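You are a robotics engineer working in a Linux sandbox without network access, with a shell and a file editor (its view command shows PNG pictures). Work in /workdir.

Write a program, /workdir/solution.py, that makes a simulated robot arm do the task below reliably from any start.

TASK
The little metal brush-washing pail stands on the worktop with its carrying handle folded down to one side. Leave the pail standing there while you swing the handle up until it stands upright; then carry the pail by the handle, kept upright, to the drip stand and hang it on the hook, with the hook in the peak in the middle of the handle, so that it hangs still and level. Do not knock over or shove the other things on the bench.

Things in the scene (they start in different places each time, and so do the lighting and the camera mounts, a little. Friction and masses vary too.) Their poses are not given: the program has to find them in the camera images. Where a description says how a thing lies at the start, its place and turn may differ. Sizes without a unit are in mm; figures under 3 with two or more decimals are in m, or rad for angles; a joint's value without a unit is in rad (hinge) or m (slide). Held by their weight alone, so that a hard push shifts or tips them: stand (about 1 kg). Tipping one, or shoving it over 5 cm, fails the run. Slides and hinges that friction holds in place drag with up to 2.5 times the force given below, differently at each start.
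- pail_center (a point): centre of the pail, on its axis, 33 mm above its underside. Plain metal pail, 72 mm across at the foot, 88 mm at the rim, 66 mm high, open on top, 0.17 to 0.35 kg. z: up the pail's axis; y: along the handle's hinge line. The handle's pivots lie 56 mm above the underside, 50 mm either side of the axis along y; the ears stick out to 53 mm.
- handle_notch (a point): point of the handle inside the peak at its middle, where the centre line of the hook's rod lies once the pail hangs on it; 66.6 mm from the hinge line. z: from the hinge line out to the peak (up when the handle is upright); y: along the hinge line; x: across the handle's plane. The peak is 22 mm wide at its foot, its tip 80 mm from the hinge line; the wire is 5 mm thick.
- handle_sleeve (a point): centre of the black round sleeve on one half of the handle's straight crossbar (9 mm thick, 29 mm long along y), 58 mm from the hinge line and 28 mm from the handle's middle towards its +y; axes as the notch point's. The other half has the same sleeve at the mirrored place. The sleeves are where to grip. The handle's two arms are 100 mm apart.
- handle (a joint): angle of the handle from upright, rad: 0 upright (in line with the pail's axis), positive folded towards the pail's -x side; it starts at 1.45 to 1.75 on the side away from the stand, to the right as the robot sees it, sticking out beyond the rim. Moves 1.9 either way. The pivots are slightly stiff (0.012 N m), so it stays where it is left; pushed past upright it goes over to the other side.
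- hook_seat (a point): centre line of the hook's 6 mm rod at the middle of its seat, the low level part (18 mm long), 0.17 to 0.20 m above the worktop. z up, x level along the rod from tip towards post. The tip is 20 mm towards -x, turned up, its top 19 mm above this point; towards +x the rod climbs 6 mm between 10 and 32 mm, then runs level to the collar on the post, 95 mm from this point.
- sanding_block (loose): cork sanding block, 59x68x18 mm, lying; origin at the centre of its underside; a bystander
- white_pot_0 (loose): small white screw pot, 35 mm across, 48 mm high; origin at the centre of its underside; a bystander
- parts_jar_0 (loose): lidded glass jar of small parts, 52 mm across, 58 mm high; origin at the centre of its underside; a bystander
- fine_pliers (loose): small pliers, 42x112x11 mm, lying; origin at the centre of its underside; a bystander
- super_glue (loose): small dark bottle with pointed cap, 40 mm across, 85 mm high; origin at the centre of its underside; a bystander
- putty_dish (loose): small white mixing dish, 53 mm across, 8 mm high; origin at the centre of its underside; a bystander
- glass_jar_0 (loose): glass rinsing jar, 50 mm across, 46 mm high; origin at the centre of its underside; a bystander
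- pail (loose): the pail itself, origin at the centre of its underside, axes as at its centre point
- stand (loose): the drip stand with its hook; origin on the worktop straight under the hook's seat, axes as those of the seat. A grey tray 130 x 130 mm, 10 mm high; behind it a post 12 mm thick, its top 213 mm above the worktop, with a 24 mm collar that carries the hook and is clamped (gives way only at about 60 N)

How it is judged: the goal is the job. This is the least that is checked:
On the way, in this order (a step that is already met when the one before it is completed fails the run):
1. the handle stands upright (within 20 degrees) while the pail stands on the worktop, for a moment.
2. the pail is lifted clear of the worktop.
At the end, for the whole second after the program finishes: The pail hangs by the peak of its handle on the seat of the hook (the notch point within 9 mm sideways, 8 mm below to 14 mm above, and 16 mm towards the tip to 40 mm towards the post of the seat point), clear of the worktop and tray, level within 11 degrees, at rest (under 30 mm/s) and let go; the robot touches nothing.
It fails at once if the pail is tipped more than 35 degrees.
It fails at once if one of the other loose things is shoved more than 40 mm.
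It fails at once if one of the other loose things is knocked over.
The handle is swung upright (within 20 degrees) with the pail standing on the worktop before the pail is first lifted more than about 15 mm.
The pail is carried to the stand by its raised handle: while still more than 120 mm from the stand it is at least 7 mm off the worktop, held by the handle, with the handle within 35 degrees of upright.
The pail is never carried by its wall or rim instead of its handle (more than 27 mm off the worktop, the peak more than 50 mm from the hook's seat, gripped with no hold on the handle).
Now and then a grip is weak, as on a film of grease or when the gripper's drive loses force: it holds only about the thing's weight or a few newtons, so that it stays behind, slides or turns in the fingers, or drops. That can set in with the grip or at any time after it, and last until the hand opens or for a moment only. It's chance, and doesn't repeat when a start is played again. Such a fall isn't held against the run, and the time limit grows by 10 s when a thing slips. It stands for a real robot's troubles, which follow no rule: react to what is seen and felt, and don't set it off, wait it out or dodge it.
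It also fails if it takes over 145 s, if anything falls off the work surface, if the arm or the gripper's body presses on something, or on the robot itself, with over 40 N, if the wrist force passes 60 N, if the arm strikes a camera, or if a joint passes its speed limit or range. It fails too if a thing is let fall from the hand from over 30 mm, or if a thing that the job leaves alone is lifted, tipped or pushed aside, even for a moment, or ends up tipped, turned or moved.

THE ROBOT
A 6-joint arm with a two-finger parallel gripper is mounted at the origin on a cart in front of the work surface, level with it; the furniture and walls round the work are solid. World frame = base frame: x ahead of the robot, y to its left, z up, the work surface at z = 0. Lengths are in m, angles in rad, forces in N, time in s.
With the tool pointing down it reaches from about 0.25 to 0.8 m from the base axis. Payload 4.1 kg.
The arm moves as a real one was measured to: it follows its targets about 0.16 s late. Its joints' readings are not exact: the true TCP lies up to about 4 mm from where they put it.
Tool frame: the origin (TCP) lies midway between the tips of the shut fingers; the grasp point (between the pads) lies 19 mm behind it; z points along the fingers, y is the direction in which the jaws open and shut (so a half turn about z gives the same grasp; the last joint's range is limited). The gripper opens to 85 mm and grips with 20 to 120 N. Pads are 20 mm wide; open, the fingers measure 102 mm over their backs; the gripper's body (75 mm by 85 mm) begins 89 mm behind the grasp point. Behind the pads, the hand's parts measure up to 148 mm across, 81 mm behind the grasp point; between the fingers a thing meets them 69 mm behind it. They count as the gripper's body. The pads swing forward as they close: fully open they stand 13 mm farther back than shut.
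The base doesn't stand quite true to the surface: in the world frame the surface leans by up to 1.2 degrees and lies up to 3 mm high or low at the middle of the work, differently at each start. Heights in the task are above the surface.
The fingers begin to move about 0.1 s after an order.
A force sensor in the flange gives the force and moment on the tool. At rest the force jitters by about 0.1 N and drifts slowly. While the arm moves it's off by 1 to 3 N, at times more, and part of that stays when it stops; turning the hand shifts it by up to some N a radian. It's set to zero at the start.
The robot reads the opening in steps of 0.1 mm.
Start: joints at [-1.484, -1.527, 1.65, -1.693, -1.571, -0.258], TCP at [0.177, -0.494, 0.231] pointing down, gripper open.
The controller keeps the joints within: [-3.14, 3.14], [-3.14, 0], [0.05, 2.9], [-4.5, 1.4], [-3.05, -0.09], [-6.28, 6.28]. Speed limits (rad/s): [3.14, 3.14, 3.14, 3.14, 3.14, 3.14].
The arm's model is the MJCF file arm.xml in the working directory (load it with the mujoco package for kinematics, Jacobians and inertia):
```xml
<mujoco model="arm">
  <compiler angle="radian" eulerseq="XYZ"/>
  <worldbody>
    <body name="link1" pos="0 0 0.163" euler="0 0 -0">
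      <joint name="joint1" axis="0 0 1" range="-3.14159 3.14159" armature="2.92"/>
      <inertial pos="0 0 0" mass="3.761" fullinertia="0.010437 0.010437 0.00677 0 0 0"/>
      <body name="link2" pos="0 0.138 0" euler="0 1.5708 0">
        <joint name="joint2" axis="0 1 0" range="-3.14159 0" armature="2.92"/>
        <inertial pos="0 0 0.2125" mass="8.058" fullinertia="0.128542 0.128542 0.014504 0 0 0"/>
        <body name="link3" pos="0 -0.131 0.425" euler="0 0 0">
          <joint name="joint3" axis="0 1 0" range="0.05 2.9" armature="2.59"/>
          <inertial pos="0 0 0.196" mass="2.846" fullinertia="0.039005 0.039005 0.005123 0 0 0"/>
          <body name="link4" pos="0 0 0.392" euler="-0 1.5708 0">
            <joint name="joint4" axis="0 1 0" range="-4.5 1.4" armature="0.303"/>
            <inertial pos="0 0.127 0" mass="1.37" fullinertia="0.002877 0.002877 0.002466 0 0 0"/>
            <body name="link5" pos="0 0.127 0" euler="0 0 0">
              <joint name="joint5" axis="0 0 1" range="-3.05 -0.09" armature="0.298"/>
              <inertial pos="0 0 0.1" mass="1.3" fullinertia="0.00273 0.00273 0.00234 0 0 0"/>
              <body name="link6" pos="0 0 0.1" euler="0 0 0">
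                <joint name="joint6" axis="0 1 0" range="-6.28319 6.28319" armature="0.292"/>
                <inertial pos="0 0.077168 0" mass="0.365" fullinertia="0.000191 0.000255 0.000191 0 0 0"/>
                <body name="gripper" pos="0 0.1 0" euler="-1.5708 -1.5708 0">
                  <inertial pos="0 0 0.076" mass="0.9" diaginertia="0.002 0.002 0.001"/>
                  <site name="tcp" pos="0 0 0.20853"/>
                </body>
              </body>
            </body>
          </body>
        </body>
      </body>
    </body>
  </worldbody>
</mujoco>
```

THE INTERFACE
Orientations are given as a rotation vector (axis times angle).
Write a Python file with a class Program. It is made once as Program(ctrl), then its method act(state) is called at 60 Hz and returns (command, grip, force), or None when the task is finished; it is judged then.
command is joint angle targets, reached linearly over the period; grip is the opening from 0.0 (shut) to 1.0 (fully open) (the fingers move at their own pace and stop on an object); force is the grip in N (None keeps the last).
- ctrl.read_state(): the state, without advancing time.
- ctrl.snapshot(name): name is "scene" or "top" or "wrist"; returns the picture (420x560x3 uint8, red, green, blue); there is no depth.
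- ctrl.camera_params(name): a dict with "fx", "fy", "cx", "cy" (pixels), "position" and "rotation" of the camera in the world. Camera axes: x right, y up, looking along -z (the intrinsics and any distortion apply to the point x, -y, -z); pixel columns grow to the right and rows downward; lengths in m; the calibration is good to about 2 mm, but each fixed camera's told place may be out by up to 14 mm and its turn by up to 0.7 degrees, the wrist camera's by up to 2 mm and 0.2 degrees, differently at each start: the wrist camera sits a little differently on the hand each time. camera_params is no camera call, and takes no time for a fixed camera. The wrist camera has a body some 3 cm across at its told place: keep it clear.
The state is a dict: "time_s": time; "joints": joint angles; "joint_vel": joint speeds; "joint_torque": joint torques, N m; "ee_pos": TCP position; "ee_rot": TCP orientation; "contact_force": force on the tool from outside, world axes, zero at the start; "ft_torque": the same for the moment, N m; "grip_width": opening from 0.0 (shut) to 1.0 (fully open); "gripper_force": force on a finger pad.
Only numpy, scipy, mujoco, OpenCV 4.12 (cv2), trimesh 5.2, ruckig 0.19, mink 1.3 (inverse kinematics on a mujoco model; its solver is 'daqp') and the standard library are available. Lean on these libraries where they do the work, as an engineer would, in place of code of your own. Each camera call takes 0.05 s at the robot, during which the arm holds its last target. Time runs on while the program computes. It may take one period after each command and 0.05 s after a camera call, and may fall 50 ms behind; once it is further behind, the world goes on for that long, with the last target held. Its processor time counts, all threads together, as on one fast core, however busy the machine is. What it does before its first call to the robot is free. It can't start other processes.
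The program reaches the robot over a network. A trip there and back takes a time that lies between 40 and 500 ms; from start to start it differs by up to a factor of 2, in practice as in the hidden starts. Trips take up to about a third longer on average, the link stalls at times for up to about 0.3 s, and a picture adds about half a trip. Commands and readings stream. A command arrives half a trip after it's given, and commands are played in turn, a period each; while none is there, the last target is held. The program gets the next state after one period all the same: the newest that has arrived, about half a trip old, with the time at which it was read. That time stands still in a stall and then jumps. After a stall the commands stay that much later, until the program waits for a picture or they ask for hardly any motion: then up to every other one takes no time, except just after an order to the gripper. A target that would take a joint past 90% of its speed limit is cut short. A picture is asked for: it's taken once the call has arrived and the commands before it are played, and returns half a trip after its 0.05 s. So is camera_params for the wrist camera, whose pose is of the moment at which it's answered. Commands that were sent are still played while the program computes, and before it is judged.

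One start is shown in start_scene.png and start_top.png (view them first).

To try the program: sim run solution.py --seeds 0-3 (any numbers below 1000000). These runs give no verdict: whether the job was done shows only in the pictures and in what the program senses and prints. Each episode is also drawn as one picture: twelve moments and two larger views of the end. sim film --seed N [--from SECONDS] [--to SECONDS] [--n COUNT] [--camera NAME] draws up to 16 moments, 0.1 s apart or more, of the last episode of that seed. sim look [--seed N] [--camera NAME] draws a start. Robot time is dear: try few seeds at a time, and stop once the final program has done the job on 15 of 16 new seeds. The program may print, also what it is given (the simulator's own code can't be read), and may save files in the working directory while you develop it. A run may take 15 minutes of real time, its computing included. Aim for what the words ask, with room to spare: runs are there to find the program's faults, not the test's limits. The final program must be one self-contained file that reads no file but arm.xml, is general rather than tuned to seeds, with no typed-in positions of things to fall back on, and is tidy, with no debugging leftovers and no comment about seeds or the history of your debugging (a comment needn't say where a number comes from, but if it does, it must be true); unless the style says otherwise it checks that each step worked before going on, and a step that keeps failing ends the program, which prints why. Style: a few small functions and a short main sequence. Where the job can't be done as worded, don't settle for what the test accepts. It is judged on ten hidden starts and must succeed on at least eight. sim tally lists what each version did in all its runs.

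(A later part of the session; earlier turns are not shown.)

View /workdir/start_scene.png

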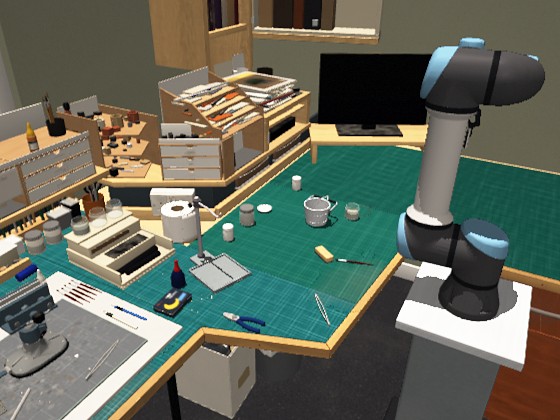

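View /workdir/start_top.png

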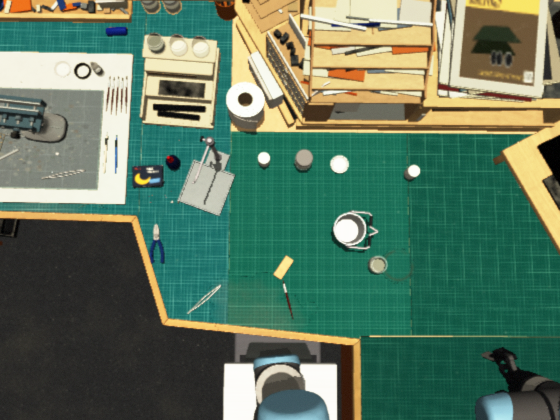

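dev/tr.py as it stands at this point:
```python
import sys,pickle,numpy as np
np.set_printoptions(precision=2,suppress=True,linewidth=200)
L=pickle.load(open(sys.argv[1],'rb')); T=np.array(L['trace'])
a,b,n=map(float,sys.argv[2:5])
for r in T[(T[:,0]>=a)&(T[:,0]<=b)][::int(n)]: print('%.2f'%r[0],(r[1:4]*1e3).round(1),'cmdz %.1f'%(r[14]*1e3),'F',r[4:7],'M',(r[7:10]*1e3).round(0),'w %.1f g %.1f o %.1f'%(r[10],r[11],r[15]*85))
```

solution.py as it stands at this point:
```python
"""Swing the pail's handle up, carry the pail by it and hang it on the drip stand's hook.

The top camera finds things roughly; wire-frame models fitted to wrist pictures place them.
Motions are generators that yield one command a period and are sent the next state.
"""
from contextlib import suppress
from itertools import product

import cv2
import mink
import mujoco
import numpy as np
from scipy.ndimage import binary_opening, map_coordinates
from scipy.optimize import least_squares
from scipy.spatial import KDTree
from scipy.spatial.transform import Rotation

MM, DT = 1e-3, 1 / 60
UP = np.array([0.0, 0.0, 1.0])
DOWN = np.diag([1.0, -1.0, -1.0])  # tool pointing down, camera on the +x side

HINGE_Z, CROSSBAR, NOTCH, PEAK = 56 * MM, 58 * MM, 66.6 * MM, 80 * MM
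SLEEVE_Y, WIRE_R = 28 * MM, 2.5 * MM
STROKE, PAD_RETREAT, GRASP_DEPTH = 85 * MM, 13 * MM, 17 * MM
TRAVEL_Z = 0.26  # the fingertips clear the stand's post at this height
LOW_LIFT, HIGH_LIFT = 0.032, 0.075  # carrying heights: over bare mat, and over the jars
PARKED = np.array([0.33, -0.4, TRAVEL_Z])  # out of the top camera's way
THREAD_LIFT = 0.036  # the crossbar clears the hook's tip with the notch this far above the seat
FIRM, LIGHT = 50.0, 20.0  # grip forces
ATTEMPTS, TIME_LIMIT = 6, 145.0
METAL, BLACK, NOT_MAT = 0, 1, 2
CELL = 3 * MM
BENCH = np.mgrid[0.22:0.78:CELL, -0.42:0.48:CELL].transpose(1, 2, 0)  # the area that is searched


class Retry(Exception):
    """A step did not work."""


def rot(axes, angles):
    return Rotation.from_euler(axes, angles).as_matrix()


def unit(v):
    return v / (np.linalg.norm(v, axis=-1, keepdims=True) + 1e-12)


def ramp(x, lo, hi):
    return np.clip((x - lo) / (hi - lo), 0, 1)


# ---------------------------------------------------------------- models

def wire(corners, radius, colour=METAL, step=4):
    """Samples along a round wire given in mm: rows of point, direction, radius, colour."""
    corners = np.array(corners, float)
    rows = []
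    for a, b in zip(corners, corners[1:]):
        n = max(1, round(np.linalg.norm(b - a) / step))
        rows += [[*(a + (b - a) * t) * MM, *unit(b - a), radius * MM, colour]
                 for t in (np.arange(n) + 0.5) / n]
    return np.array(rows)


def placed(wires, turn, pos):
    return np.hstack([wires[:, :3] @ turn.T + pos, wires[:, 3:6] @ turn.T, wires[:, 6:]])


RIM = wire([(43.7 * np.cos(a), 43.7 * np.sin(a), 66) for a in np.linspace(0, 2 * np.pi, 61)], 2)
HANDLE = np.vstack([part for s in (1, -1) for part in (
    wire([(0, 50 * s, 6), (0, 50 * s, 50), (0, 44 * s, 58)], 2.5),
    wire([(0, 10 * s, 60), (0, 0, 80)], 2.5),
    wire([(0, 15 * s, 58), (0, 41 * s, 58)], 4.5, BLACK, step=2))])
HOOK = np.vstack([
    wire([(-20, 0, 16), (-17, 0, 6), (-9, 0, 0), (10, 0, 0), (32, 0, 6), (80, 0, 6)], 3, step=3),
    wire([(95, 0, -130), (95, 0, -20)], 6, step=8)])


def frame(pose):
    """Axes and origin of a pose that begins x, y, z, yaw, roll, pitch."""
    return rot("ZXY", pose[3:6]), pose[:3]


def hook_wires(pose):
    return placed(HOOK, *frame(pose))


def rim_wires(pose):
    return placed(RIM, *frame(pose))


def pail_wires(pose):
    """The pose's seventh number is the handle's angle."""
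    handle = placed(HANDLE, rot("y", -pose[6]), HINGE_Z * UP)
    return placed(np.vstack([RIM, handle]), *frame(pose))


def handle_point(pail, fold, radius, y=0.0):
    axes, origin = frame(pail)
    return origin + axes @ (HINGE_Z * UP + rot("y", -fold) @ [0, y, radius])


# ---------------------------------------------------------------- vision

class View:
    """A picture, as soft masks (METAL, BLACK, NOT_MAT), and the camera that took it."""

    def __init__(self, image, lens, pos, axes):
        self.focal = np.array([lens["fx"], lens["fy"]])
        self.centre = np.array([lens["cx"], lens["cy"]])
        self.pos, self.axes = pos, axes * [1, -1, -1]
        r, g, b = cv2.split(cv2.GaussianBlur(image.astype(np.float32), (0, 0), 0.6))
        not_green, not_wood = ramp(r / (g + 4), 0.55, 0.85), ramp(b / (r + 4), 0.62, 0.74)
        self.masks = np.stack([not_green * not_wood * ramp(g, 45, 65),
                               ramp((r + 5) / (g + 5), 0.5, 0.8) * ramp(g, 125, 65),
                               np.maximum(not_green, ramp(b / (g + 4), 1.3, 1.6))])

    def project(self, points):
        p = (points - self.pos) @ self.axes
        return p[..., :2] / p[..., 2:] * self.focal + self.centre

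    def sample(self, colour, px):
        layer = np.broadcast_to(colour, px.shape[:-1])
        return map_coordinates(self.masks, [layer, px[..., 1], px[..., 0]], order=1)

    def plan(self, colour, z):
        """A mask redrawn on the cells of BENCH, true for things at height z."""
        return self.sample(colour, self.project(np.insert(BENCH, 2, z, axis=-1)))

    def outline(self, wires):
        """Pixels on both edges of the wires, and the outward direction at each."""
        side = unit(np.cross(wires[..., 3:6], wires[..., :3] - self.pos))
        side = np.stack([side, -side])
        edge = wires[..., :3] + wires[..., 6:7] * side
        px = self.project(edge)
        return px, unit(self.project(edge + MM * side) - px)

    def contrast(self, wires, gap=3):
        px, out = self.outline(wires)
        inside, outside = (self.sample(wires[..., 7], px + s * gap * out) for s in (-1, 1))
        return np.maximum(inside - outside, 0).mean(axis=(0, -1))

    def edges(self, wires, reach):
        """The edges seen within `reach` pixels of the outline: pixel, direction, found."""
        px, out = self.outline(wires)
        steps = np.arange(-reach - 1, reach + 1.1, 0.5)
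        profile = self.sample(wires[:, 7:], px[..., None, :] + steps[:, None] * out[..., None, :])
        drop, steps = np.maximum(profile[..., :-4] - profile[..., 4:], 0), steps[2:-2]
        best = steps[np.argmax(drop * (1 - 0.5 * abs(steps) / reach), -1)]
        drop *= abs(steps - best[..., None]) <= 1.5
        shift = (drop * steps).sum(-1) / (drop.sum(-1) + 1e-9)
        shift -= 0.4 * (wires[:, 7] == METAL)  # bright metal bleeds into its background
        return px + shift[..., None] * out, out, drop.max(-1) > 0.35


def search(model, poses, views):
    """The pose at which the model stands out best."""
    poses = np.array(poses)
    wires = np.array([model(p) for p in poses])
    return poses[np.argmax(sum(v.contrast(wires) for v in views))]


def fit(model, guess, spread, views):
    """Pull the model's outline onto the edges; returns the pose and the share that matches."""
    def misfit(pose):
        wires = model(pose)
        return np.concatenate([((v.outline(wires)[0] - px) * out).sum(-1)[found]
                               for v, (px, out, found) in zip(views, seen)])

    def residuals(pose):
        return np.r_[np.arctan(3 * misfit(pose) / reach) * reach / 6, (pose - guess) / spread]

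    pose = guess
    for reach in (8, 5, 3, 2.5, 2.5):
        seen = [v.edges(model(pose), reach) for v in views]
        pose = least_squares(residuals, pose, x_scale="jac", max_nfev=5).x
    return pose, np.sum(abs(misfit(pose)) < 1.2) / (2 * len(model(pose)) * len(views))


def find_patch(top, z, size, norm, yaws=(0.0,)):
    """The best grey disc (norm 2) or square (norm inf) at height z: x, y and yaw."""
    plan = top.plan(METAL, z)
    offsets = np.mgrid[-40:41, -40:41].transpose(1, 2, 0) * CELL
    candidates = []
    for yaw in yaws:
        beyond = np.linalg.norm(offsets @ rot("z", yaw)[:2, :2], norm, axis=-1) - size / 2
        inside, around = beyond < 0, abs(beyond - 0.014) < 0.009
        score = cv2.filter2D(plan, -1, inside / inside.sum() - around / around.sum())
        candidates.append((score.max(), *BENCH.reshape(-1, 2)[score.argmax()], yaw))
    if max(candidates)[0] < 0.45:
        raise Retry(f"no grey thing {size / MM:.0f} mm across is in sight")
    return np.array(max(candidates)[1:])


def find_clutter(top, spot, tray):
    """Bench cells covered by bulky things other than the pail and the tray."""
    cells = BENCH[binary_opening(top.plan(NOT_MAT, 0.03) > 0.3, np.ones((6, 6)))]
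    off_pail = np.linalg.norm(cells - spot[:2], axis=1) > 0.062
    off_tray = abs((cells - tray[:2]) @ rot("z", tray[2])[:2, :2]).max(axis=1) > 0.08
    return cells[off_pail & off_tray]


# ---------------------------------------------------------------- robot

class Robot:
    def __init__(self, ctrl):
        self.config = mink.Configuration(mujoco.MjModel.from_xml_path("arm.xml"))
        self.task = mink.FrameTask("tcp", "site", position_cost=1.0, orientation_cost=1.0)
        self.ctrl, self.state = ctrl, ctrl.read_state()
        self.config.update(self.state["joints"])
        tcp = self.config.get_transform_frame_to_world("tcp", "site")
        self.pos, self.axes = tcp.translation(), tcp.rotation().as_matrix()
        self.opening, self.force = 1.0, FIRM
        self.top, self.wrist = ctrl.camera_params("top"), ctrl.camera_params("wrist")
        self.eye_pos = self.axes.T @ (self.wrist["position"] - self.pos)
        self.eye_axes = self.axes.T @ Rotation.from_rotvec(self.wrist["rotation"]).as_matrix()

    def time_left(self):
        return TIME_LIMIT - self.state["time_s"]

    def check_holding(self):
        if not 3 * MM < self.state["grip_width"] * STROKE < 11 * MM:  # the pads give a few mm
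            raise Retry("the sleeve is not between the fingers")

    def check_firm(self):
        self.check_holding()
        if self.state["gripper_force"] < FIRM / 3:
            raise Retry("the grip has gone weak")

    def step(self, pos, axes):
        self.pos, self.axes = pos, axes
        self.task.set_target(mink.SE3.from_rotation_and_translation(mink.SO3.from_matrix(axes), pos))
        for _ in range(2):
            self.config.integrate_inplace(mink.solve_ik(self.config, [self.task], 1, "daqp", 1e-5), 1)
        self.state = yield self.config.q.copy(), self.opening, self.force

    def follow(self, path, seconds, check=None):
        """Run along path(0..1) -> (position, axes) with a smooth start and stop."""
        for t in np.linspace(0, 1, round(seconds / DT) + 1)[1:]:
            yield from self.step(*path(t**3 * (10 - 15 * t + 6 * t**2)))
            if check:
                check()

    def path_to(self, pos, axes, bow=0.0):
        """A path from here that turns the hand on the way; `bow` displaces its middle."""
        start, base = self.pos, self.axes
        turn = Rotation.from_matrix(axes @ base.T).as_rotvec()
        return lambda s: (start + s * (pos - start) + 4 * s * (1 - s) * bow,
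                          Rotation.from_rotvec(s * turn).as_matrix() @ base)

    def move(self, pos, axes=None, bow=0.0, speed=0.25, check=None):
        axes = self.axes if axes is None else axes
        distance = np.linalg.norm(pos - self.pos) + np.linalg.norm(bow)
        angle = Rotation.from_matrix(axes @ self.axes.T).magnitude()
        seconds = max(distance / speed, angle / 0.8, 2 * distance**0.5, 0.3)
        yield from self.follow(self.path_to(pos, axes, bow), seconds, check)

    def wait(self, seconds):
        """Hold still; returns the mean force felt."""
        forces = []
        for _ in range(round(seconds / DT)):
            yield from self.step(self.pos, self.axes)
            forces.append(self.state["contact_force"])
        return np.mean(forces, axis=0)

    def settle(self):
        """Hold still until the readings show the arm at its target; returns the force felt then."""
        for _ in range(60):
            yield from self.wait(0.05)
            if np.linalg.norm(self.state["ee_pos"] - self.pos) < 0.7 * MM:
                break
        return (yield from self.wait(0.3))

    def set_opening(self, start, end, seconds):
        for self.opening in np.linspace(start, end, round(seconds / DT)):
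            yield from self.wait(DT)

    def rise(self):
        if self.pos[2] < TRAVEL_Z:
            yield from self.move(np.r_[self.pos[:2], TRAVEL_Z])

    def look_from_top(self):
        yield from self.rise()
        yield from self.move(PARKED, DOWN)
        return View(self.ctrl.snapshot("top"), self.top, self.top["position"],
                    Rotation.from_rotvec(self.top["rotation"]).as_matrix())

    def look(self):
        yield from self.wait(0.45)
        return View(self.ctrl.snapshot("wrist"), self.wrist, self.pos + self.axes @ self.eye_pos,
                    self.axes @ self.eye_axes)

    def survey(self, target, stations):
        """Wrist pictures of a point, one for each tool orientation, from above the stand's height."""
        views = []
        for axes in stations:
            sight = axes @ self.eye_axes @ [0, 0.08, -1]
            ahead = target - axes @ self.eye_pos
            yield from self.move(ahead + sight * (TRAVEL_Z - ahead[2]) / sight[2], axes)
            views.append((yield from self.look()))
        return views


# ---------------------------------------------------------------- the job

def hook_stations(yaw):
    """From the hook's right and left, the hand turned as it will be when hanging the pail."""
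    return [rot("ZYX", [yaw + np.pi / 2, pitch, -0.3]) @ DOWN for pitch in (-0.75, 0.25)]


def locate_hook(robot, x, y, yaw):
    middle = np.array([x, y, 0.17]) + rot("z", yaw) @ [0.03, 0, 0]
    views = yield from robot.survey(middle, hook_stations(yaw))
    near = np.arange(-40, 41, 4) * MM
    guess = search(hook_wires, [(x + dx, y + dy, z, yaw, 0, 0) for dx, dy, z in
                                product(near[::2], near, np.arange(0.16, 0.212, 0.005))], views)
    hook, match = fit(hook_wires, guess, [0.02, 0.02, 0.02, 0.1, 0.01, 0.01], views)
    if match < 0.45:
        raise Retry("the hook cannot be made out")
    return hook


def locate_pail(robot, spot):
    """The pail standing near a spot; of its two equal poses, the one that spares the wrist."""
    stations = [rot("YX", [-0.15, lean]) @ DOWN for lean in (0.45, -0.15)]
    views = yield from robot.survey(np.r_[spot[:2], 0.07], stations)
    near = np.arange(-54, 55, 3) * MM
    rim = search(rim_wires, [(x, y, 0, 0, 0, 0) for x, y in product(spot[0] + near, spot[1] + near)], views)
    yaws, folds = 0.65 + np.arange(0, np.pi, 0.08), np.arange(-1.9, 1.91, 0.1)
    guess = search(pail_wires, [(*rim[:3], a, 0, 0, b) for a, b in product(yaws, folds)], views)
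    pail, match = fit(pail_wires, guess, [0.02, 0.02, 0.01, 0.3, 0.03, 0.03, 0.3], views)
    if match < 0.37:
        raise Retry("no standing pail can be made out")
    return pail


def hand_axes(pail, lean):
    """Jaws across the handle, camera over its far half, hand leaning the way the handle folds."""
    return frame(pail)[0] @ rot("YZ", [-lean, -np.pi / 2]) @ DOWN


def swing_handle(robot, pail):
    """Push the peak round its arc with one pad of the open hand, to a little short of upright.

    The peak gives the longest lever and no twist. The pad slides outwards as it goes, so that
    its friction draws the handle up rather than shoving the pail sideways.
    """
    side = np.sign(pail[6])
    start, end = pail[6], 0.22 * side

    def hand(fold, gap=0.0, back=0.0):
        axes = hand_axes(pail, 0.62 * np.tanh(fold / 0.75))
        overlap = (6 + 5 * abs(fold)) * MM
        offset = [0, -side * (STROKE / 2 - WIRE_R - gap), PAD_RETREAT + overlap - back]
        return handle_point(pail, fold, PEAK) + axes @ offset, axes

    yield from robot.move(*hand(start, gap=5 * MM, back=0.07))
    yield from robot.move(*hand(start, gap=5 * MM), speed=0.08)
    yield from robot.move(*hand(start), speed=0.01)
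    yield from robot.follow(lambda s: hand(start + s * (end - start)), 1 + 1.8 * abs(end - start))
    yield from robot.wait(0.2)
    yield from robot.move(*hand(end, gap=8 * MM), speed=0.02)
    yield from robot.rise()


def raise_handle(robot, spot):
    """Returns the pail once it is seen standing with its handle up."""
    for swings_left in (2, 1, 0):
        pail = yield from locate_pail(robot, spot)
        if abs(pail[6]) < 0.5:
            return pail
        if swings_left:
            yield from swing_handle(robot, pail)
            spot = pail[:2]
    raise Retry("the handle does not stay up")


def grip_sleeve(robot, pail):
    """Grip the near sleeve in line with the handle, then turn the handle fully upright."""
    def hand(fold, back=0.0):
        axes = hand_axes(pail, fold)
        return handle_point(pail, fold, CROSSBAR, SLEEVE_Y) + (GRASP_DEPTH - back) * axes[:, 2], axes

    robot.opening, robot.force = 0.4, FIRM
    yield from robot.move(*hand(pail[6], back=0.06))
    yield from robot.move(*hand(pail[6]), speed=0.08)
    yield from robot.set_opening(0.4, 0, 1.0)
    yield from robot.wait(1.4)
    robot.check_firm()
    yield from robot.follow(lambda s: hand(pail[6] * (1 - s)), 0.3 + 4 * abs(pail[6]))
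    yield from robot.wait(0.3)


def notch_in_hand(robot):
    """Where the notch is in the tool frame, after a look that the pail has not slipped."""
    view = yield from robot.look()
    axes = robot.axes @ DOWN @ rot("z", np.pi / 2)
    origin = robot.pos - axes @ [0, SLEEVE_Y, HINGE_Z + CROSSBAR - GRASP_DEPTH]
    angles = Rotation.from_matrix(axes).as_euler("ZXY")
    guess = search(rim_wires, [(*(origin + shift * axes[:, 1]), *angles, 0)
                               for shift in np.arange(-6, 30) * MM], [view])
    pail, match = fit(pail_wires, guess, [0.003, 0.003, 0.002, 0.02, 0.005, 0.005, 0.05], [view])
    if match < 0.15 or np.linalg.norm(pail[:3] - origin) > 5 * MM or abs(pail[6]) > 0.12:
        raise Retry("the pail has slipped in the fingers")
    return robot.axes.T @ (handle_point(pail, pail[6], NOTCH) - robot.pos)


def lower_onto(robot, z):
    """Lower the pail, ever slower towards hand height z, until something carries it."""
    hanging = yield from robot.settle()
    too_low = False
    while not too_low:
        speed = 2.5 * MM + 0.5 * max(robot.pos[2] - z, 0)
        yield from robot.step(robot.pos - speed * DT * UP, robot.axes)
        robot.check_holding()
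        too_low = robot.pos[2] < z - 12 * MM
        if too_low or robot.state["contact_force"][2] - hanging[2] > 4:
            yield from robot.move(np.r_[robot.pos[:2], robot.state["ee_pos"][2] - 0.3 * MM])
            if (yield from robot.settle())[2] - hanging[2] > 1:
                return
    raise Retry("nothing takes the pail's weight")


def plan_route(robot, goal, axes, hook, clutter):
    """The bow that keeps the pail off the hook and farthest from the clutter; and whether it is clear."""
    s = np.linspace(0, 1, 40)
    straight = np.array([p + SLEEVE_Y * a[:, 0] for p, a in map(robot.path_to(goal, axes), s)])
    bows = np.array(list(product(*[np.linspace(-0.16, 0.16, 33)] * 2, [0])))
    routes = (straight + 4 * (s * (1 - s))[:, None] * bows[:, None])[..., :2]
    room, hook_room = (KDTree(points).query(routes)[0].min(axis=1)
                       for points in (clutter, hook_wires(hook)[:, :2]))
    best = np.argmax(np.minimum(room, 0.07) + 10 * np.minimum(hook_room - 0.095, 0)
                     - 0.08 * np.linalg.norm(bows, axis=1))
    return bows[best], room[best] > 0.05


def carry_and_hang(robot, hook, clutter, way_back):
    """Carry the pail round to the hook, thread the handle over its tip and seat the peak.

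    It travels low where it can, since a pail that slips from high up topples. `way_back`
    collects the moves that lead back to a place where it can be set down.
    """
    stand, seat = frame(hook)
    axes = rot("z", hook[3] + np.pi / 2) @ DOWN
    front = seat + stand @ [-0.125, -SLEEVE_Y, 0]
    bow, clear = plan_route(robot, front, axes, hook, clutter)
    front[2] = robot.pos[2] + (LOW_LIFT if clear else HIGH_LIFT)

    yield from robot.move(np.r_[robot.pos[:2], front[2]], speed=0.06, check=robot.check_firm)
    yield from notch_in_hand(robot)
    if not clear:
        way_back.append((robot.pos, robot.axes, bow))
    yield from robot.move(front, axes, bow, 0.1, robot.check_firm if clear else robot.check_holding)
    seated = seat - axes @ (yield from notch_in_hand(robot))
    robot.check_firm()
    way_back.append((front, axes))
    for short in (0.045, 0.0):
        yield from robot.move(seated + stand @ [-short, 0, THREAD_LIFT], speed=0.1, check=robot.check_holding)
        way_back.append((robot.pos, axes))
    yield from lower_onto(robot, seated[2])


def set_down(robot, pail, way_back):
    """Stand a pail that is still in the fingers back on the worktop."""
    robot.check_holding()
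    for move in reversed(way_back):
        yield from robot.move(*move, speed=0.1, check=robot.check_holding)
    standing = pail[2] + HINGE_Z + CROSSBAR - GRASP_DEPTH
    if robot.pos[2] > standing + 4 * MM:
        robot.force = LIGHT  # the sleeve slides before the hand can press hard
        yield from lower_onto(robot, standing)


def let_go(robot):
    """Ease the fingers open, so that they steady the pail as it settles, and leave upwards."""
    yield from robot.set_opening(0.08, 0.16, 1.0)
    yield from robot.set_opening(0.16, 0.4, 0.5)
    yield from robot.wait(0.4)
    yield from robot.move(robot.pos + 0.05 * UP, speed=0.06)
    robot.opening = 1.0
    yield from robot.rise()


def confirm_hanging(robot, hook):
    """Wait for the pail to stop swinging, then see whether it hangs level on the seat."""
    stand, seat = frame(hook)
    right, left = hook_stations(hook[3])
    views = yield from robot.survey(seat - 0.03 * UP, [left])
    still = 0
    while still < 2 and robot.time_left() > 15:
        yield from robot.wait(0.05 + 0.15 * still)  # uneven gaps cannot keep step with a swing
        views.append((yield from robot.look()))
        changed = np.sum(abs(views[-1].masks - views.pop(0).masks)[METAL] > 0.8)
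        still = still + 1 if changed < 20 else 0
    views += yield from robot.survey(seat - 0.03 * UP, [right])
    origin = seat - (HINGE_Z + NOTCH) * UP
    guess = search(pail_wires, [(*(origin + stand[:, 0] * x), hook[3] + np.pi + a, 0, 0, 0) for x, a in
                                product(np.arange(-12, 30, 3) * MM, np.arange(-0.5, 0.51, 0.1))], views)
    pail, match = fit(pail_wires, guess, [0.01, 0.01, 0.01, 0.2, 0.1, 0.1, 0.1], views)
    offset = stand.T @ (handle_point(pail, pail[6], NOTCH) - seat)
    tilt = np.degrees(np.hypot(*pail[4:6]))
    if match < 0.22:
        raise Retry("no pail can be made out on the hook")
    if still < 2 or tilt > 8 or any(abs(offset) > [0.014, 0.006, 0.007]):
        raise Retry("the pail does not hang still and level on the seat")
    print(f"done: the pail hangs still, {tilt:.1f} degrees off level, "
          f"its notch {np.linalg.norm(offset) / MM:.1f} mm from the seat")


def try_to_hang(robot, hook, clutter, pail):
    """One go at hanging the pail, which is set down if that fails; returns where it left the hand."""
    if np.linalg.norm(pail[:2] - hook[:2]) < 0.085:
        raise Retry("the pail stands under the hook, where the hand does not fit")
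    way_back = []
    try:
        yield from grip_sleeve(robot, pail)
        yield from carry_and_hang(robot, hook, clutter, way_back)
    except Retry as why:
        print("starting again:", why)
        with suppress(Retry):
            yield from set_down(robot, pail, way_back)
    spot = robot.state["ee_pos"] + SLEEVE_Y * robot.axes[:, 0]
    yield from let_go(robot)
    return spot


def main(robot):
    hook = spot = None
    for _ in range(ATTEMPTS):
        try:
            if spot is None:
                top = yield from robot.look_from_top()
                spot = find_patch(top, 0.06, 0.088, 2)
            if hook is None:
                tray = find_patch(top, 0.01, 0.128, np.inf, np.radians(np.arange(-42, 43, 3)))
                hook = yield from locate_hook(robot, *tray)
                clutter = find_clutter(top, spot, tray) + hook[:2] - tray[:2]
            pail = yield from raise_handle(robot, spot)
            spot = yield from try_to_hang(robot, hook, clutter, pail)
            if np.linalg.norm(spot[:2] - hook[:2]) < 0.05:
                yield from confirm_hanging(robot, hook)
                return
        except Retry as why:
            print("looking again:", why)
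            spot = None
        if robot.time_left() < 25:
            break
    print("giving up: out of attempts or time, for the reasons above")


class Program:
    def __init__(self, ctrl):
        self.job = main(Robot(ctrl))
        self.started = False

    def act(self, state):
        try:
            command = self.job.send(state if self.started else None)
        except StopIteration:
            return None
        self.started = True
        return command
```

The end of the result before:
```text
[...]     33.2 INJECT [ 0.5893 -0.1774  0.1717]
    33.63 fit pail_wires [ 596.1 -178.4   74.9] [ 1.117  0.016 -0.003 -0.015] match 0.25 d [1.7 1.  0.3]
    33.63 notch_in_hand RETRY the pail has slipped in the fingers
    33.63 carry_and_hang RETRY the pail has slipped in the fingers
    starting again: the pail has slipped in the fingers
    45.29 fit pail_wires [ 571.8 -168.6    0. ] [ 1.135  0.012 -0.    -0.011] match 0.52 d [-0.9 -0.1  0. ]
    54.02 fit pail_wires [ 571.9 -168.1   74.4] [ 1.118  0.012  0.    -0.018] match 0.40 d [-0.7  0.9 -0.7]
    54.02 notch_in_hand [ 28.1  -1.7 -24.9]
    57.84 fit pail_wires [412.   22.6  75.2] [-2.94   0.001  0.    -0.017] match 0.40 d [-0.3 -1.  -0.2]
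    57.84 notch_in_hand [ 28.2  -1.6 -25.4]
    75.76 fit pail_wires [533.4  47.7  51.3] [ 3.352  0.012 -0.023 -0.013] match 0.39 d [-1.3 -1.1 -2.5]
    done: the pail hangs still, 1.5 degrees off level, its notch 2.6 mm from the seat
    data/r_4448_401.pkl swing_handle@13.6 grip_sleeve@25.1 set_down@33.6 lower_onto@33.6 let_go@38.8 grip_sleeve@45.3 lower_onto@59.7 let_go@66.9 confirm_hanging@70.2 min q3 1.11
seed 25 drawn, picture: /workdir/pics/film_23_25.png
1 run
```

```bash
cd /workdir; python dev/tr.py data/r_4448_401.pkl 35.5 41 6; sim film --seed 25 --from 35.5 --to 41 --n 12 --camera wrist
```

View /workdir/pics/part_6_25.png

```text
35.50 [ 589.1 -177.3  158.1] cmdz 142.0 F [-0.18  0.5  -1.29] M [-76. -15.  -2.] w 4.6 g 51.8 o 0.0
35.61 [ 589.1 -177.3  154.6] cmdz 139.5 F [-0.89 -0.55 -1.64] M [-55. -31. -12.] w 4.6 g 51.8 o 0.0
35.70 [ 589.1 -177.3  151.7] cmdz 137.1 F [-0.83 -0.68 -1.4 ] M [-41. -28. -17.] w 4.6 g 51.8 o 0.0
35.81 [ 589.1 -177.3  148.5] cmdz 134.9 F [ 0.99  0.21 -2.36] M [-49. -27.  -3.] w 4.6 g 51.8 o 0.0
35.91 [ 589.1 -177.3  145.7] cmdz 132.8 F [-0.34  0.72 -2.35] M [-63. -33.  -4.] w 4.6 g 51.8 o 0.0
36.02 [ 589.1 -177.3  142.8] cmdz 130.7 F [ 0.02 -0.44 -2.6 ] M [-55. -26.   5.] w 4.6 g 51.8 o 0.0
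36.11 [ 589.1 -177.3  140.4] cmdz 128.8 F [-0.79 -0.46 -2.51] M [-64. -45.   9.] w 4.6 g 51.8 o 0.0
36.21 [ 589.1 -177.3  138. ] cmdz 127.0 F [-0.18  0.14 -2.35] M [-34. -24.  15.] w 4.6 g 51.8 o 0.0
36.28 [ 589.1 -177.3  136.3] cmdz 125.2 F [-1.34 -0.66 -2.61] M [-18. -63. -18.] w 4.6 g 51.8 o 0.0
36.41 [ 589.1 -177.3  133.5] cmdz 123.5 F [-1.19 -0.47 -2.39] M [-45. -71.  -1.] w 4.6 g 51.8 o 0.0
36.52 [ 589.1 -177.3  131.3] cmdz 122.0 F [-0.58 -0.16 -1.9 ] M [-61. -50. -11.] w 4.6 g 51.8 o 0.0
36.61 [ 589.1 -177.3  129.7] cmdz 120.5 F [-0.85  0.11 -1.57] M [-76. -39.  -1.] w 4.6 g 51.8 o 0.0
36.72 [ 589.1 -177.3  128.7] cmdz 119.0 F [-0.53  0.21 -1.55] M [-53. -48. -14.] w 4.6 g 51.8 o 0.0
36.81 [ 589.1 -177.3  127.4] cmdz 117.7 F [-0.59  0.03 -1.77] M [-57. -41.  -0.] w 4.6 g 51.8 o 0.0
36.91 [ 589.1 -177.3  125.7] cmdz 116.4 F [-0.44  0.16 -0.96] M [-45. -21.  -8.] w 4.6 g 51.8 o 0.0
37.01 [ 589.1 -177.3  124.1] cmdz 115.1 F [-0.84 -0.88 -1.61] M [-17. -40.   6.] w 4.6 g 51.8 o 0.0
37.12 [ 589.1 -177.3  122.3] cmdz 114.0 F [ 0.31 -0.05 -1.62] M [-57. -29.   8.] w 4.6 g 51.8 o 0.0
37.21 [ 589.1 -177.3  120.9] cmdz 112.9 F [ 0.45  0.56 -2.18] M [-51. -15.   5.] w 4.6 g 51.8 o 0.0
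37.32 [ 589.1 -177.3  119.3] cmdz 111.8 F [-0.6   0.63 -1.62] M [-55. -15.  -9.] w 4.6 g 51.8 o 0.0
37.40 [ 589.1 -177.3  118.2] cmdz 110.8 F [-0.73  0.14 -1.41] M [-64. -30. -11.] w 4.6 g 51.8 o 0.0
37.50 [ 589.1 -177.3  116.8] cmdz 109.8 F [-0.45  0.61 -1.57] M [-87. -39.  11.] w 4.6 g 51.8 o 0.0
37.61 [ 589.1 -177.3  115.5] cmdz 108.9 F [ 0.31  0.62 -2.39] M [-70. -38.   8.] w 4.6 g 51.8 o 0.0
37.71 [ 589.2 -177.3  114.3] cmdz 108.1 F [-0.31  0.41  2.21] M [ 46. 135.  -3.] w 4.6 g 52.2 o 0.0
37.81 [ 589.5 -177.5  113.9] cmdz 109.3 F [-1.7   1.14 10.83] M [285. 539.   3.] w 4.6 g 53.0 o 0.0
37.89 [ 589.8 -177.6  113.6] cmdz 112.7 F [-3.39  1.59 17.51] M [487. 830.  -3.] w 4.6 g 53.7 o 0.0
38.01 [ 590.2 -177.8  113.3] cmdz 113.9 F [-4.19  1.49 27.  ] M [ 748. 1258.  -13.] w 4.6 g 54.6 o 0.0
38.11 [ 590.5 -178.   113. ] cmdz 113.9 F [-5.08  2.39 34.54] M [ 927. 1579.   11.] w 4.6 g 55.4 o 0.0
38.21 [ 590.9 -178.2  112.8] cmdz 113.9 F [-6.83  3.5  41.34] M [1104. 1855.  -12.] w 4.7 g 56.1 o 0.0
38.31 [ 591.1 -178.3  112.7] cmdz 113.9 F [-7.24  3.33 45.89] M [1240. 2012.   -6.] w 4.7 g 56.6 o 0.0
38.41 [ 590.8 -178.1  113. ] cmdz 113.9 F [-5.02  1.94 32.1 ] M [ 946. 1568.    0.] w 4.6 g 55.2 o 0.0
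38.51 [ 590.  -177.7  113.7] cmdz 113.9 F [-3.06  0.48 12.92] M [443. 766. -21.] w 4.6 g 53.3 o 0.0
38.62 [ 589.5 -177.5  114. ] cmdz 113.9 F [-2.28 -0.34  6.1 ] M [226. 381.  -6.] w 4.6 g 52.6 o 0.0
38.71 [ 589.4 -177.4  114.1] cmdz 113.9 F [-1.74 -0.18  4.6 ] M [173. 280. -10.] w 4.6 g 52.4 o 0.0
38.82 [ 589.4 -177.4  114.2] cmdz 113.9 F [-2.11 -0.74  4.11] M [167. 248.  -5.] w 4.6 g 52.4 o 0.0
38.91 [ 589.4 -177.4  114.2] cmdz 113.9 F [-1.94 -0.26  3.54] M [163. 225. -21.] w 4.6 g 52.4 o 7.4
39.01 [ 589.4 -177.4  114.2] cmdz 113.9 F [-2.14 -0.4   3.69] M [159. 223. -19.] w 4.6 g 52.4 o 8.1
39.09 [ 589.4 -177.4  114.2] cmdz 113.9 F [-1.81 -0.47  3.67] M [165. 228.   6.] w 4.6 g 52.4 o 8.8
39.22 [ 589.4 -177.4  114.2] cmdz 113.9 F [-2.33 -0.51  3.62] M [148. 232.   5.] w 4.6 g 52.4 o 9.5
39.32 [ 589.3 -177.4  114.2] cmdz 113.9 F [-1.92 -0.56  2.02] M [116. 189.  -7.] w 6.0 g 35.4 o 10.1
39.41 [ 589.3 -177.4  114. ] cmdz 113.9 F [-1.99 -0.37  2.1 ] M [174. 266.  -4.] w 7.4 g 16.2 o 10.8
39.52 [ 589.3 -177.4  114. ] cmdz 113.9 F [-2.14 -0.53  2.39] M [138. 243.  -8.] w 8.2 g 8.0 o 11.5
39.61 [ 589.3 -177.4  114. ] cmdz 113.9 F [-1.89 -0.46  1.53] M [109. 172. -12.] w 8.8 g 1.5 o 12.2
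39.71 [ 589.3 -177.4  113.9] cmdz 113.9 F [-1.18 -0.72  0.8 ] M [ -9. -57. -18.] w 9.5 g 0.0 o 12.9
39.81 [ 589.3 -177.4  113.9] cmdz 113.9 F [-1.19 -0.87  1.09] M [-25. -35. -10.] w 10.1 g 0.0 o 13.6
39.91 [ 589.3 -177.4  113.9] cmdz 113.9 F [-1.35 -0.71  1.  ] M [-20. -37.  -8.] w 10.7 g 0.0 o 17.1
40.01 [ 589.3 -177.4  113.9] cmdz 113.9 F [-1.31 -0.57  1.04] M [-16. -38.  -6.] w 11.5 g 0.0 o 21.3
40.11 [ 589.3 -177.4  113.9] cmdz 113.9 F [-1.04 -0.85  0.85] M [-17. -51.  -3.] w 12.2 g 0.0 o 25.6
40.21 [ 589.3 -177.4  113.9] cmdz 113.9 F [-1.05 -0.85  1.09] M [-16. -35. -11.] w 12.8 g 0.0 o 29.8
40.30 [ 589.3 -177.4  113.9] cmdz 113.9 F [-1.23 -0.99  1.19] M [ -3. -35.   3.] w 13.5 g 0.0 o 34.0
40.41 [ 589.3 -177.4  113.9] cmdz 113.9 F [-1.09 -0.82  1.3 ] M [-17. -57. -13.] w 16.8 g 0.0 o 34.0
40.51 [ 589.3 -177.4  113.9] cmdz 113.9 F [-1.12 -0.88  1.09] M [-16. -43. -21.] w 21.0 g 0.0 o 34.0
40.61 [ 589.3 -177.4  113.9] cmdz 113.9 F [-1.3  -0.66  1.08] M [-21. -37.  -6.] w 25.3 g 0.0 o 34.0
40.71 [ 589.3 -177.4  113.9] cmdz 113.9 F [-1.07 -0.67  1.03] M [ 13. -36.  -3.] w 29.5 g 0.0 o 34.0
40.81 [ 589.3 -177.4  113.9] cmdz 114.6 F [-1.29 -0.74  1.07] M [ -7. -51.  -2.] w 33.7 g 0.0 o 34.0
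40.91 [ 589.3 -177.4  113.9] cmdz 118.6 F [-1.46 -0.71  0.81] M [-21. -39.  -8.] w 34.0 g 0.0 o 34.0
picture: /workdir/pics/part_6_25.png
```

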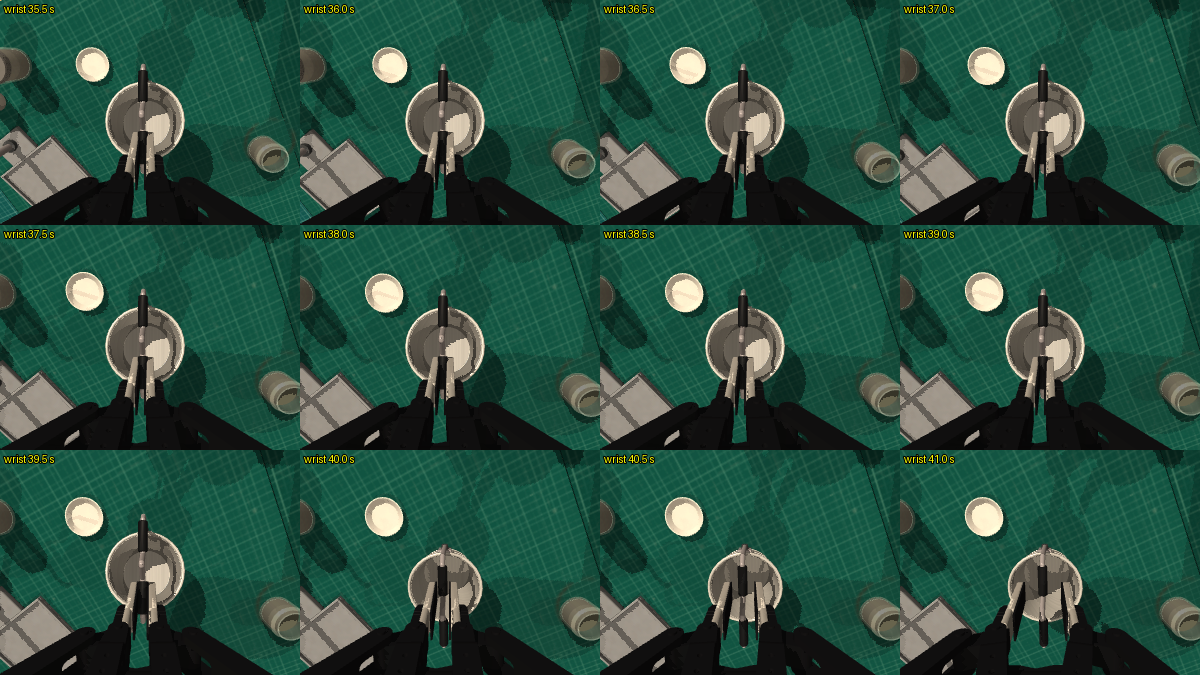

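```bash
cd /workdir; python - <<'E'
s=open('solution.py').read()
s=s.replace("FIRM, LIGHT = 50.0, 20.0  # grip forces","GRIP_FORCE = 50.0")
s=s.replace("self.opening, self.force = 1.0, FIRM","self.opening = 1.0").replace("self.opening, self.force","self.opening, GRIP_FORCE").replace("FIRM / 3","GRIP_FORCE / 3")
s=s.replace("robot.opening, robot.force = 0.4, FIRM","robot.opening = 0.4")
s=s.replace("        robot.force = LIGHT  # the sleeve slides before the hand can press hard\n","")
s=s.replace('''    """Lower the pail, ever slower towards hand height z, until something carries it."""
    hanging = yield from robot.settle()
    too_low = False
    while not too_low:
        speed = 2.5 * MM + 0.5 * max(robot.pos[2] - z, 0)
        yield from robot.step(robot.pos - speed * DT * UP, robot.axes)
''','''    """Lower the pail until something carries it: at hand height z, or higher if it has slid."""
    yield from robot.move(np.r_[robot.pos[:2], min(robot.pos[2], z + 0.03)], speed=0.06)
    hanging = yield from robot.settle()
    too_low = False
    while not too_low:
        speed = 2.5 * MM if robot.pos[2] < z + 2 * MM else 6 * MM
        lead = robot.state["ee_pos"][2] - robot.pos[2]  # limited, so late readings cannot make it press hard
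        yield from robot.step(robot.pos - (lead < 2 * MM) * speed * DT * UP, robot.axes)
''')
s=s.replace('''    yield from robot.wait(1.4)
    robot.check_firm()''','''    yield from robot.wait(1.6)
    robot.check_firm()''')
open('solution.py','w').write(s)
E
mk(){ (cat solution.py dev/wrap.py; echo "AFTER,NTH,DELAY,DUR,OPEN=$2"; cat dev/inject.py) > $1; }
mk inj_a.py "'notch_in_hand',0,0.0,0.3,8.6"
mk inj_b.py "'lower_onto',0,0.1,0.3,8.6"
mk inj_c.py "'notch_in_hand',0,2.0,0.2,11"
sim run inj_a.py --seeds 25; sim run inj_b.py --seeds 26;  sim run inj_c.py --seeds 27
```

```text
seed 25: ran (81.87 s, 3.7 s of it while the program computed)
  peaks (forces smoothed over 0.04 s; joint_speed as a share of its limit): {'wrist_N': 14.66, 'joint_speed': 0.62}
  printed:
    7.87 fit hook_wires [534.7  48.8 176.4] [ 0.212 -0.007  0.014] match 0.88 d [-1.3 -0.2  1.4]
    13.65 fit pail_wires [ 613.5 -188.8   -0.1] [1.129 0.008 0.    1.484] match 0.66 d [ 0.5  0.2 -0.1]
    25.02 fit pail_wires [ 613.4 -188.5   -0.7] [ 1.126  0.015 -0.004  0.203] match 0.52 d [-0.1  0.4 -0.7]
    33.21 INJECT [ 0.5893 -0.1774  0.1717]
    33.64 fit pail_wires [ 596.  -178.4   74.6] [ 1.117  0.016 -0.003 -0.015] match 0.24 d [ 1.6  1.  -0. ]
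    33.64 notch_in_hand RETRY the pail has slipped in the fingers
    33.64 carry_and_hang RETRY the pail has slipped in the fingers
    starting again: the pail has slipped in the fingers
    46.22 fit pail_wires [ 571.5 -168.3    0.1] [ 1.135  0.012 -0.001 -0.01 ] match 0.52 d [-1.3  0.2  0.1]
    54.58 fit pail_wires [ 571.7 -167.9   74.4] [ 1.118  0.012 -0.001 -0.018] match 0.40 d [-0.7  0.9 -0.7]
    54.58 notch_in_hand [ 28.1  -1.7 -24.9]
    58.41 fit pail_wires [412.1  22.6  75.2] [-2.94   0.001  0.    -0.017] match 0.40 d [-0.2 -0.9 -0.3]
    58.41 notch_in_hand [ 28.3  -1.6 -25.3]
    79.74 fit pail_wires [533.3  47.8  51.4] [ 3.351  0.011 -0.024 -0.014] match 0.39 d [-1.4 -1.  -2.5]
    done: the pail hangs still, 1.5 degrees off level, its notch 2.6 mm from the seat
    data/r_4448_401.pkl swing_handle@13.7 grip_sleeve@25.0 set_down@33.6 lower_onto@33.6 let_go@39.8 grip_sleeve@46.2 lower_onto@60.3 let_go@70.9 confirm_hanging@74.2 min q3 1.11
seed 25 drawn, picture: /workdir/pics/film_24_25.png
1 run
seed 26: ran (57.91 s, 3.39 s of it while the program computed)
  peaks (forces smoothed over 0.04 s; joint_speed as a share of its limit): {'wrist_N': 6.54, 'joint_speed': 0.55}
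  printed:
    7.66 fit hook_wires [651.5 218.1 169.4] [-0.224 -0.005  0.004] match 0.80 d [ 1.5  1.1 -0.6]
    12.72 fit pail_wires [618.1 -68.5  -3.1] [1.548 0.008 0.003 1.623] match 0.67 d [-0.9  0.5 -3.1]
    24.49 fit pail_wires [618.  -67.8  -4. ] [ 1.55   0.007 -0.008  0.208] match 0.55 d [-0.1  0.7 -4. ]
    32.8 fit pail_wires [617.8 -67.9  27.9] [ 1.541  0.008 -0.007 -0.009] match 0.43 d [ 0.9 -0.1 -0.1]
    32.8 notch_in_hand [ 28.   -0.5 -25.5]
    36.82 fit pail_wires [529.7 245.8  28.5] [ 2.917  0.001  0.    -0.01 ] match 0.37 d [0.2 0.9 0.4]
    36.82 notch_in_hand [ 28.   -0.7 -26. ]
    38.78 INJECT [0.6462 0.1907 0.1781]
    55.93 fit pail_wires [651.5 218.   44.8] [2.901 0.014 0.    0.009] match 0.39 d [-0.  -0.1 -2. ]
    done: the pail hangs still, 0.8 degrees off level, its notch 2.7 mm from the seat
    data/r_4195_74.pkl swing_handle@12.7 grip_sleeve@24.5 lower_onto@38.7 let_go@45.6 confirm_hanging@48.8 min q3 1.13
seed 26 drawn, picture: /workdir/pics/film_25_26.png
1 run
seed 27: ran (83.03 s, 4.24 s of it while the program computed)
  peaks (forces smoothed over 0.04 s; joint_speed as a share of its limit): {'wrist_N': 6.38, 'joint_speed': 0.57}
  printed:
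    7.95 fit hook_wires [507.2 206.6 200.7] [-0.2    0.    -0.007] match 0.97 d [ 1.2 -1.4  0.7]
    13.64 fit pail_wires [651.7  -2.5   0.6] [ 1.448 -0.007 -0.005  1.546] match 0.65 d [-0.3  0.5  0.6]
    25.18 fit pail_wires [651.8  -0.3   0.3] [ 1.44  -0.009 -0.007  0.269] match 0.55 d [ 0.1 -0.8  0.3]
    33.92 fit pail_wires [651.    0.3  30.9] [ 1.43  -0.01  -0.007  0.035] match 0.42 d [-0.8  0.6 -1.4]
    33.92 notch_in_hand [ 27.    1.8 -24.2]
    36.17 INJECT [ 0.5115 -0.0465  0.129 ]
    36.78 carry_and_hang RETRY the grip has gone weak
    starting again: the grip has gone weak
    37.94 lower_onto RETRY the sleeve is not between the fingers
    37.94 set_down RETRY the sleeve is not between the fingers
    44.33 fit pail_wires [507.2 -54.6  -1.3] [ 1.486 -0.004 -0.008  0.002] match 0.54 d [ 2.3  1.6 -1.3]
    51.95 fit pail_wires [506.4 -54.6  29.5] [ 1.483 -0.004 -0.008  0.017] match 0.34 d [-0.8 -0.  -1.2]
    51.95 notch_in_hand [ 27.2   1.3 -24.4]
    57.13 fit pail_wires [384.7 230.3  29.3] [ 2.938  0.    -0.     0.018] match 0.40 d [ 0.4  0.9 -1.3]
    57.13 notch_in_hand [ 27.    1.4 -24.3]
    80.73 fit pail_wires [509.8 207.3  76. ] [ 2.945 -0.007  0.025  0.017] match 0.36 d [ 2.7  0.8 -2.2]
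    done: the pail hangs still, 1.5 degrees off level, its notch 2.3 mm from the seat
    data/r_4159_25.pkl swing_handle@13.6 grip_sleeve@25.2 set_down@36.8 lower_onto@36.8 let_go@37.9 grip_sleeve@44.3 lower_onto@59.5 let_go@71.7 confirm_hanging@74.8 min q3 1.24
seed 27 drawn, picture: /workdir/pics/film_26_27.png
1 run
```

```bash
cd /workdir; python - <<'E'
s=open('solution.py').read()
s=s.replace("85 * MM, 13 * MM, 17 * MM","85 * MM, 13 * MM, 15 * MM")
s=s.replace("LOW_LIFT, HIGH_LIFT = 0.032, 0.075  # carrying heights: over bare mat, and over the jars",
"LOW_LIFT = 0.042  # over bare mat; the fingertips would still clear the peak of a dropped pail\nHIGH_LIFT = 0.075  # over the jars")
s=s.replace('''    yield from robot.move(np.r_[robot.pos[:2], min(robot.pos[2], z + 0.03)], speed=0.06)
''','''    start = np.r_[robot.pos[:2], min(robot.pos[2], z + 0.028)]
    yield from robot.move(start, speed=0.06, check=robot.check_holding)
''')
s=s.replace('''        lead = robot.state["ee_pos"][2] - robot.pos[2]  # limited, so late readings cannot make it press hard
        yield from robot.step(robot.pos - (lead < 2 * MM) * speed * DT * UP, robot.axes)
''','''        if robot.state["ee_pos"][2] - robot.pos[2] > 2 * MM:
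            speed = 0  # wait for the late readings, so as never to press hard
        yield from robot.step(robot.pos - speed * DT * UP, robot.axes)
''')
s=s.replace('''    rim = search(rim_wires, [(x, y, 0, 0, 0, 0) for x, y in product(spot[0] + near, spot[1] + near)], views)
''','''    places = product(spot[0] + near, spot[1] + near)
    rim = search(rim_wires, [(x, y, 0, 0, 0, 0) for x, y in places], views)
''')
s=s.replace('''        yield from robot.move(seated + stand @ [-short, 0, THREAD_LIFT], speed=0.1, check=robot.check_holding)
''','''        threading = seated + stand @ [-short, 0, THREAD_LIFT]
        yield from robot.move(threading, speed=0.1, check=robot.check_holding)
''')
open('solution.py','w').write(s)
E
sim run solution.py --seeds 100-103
```

```text
seed 100: ran (63.88 s, 2.78 s of it while the program computed)
  peaks (forces smoothed over 0.04 s; joint_speed as a share of its limit): {'wrist_N': 4.2, 'joint_speed': 0.63}
  printed:
    done: the pail hangs still, 0.3 degrees off level, its notch 2.6 mm from the seat
seed 101: ran (58.42 s, 2.64 s of it while the program computed)
  peaks (forces smoothed over 0.04 s; joint_speed as a share of its limit): {'wrist_N': 4.34, 'joint_speed': 0.55}
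  printed:
    done: the pail hangs still, 1.0 degrees off level, its notch 2.4 mm from the seat
seed 102: ran (59.93 s, 3.13 s of it while the program computed)
  peaks (forces smoothed over 0.04 s; joint_speed as a share of its limit): {'wrist_N': 5.77, 'joint_speed': 0.55}
  printed:
    done: the pail hangs still, 0.9 degrees off level, its notch 2.2 mm from the seat
seed 103: ran (62.16 s, 2.62 s of it while the program computed)
  peaks (forces smoothed over 0.04 s; joint_speed as a share of its limit): {'wrist_N': 5.82, 'joint_speed': 0.54}
  printed:
    done: the pail hangs still, 0.9 degrees off level, its notch 2.6 mm from the seat
seed 100 drawn, picture: /workdir/pics/film_30_100.png
seed 101 drawn, picture: /workdir/pics/film_30_101.png
seed 102 drawn, picture: /workdir/pics/film_30_102.png
seed 103 drawn, picture: /workdir/pics/film_30_103.png
4 run
```

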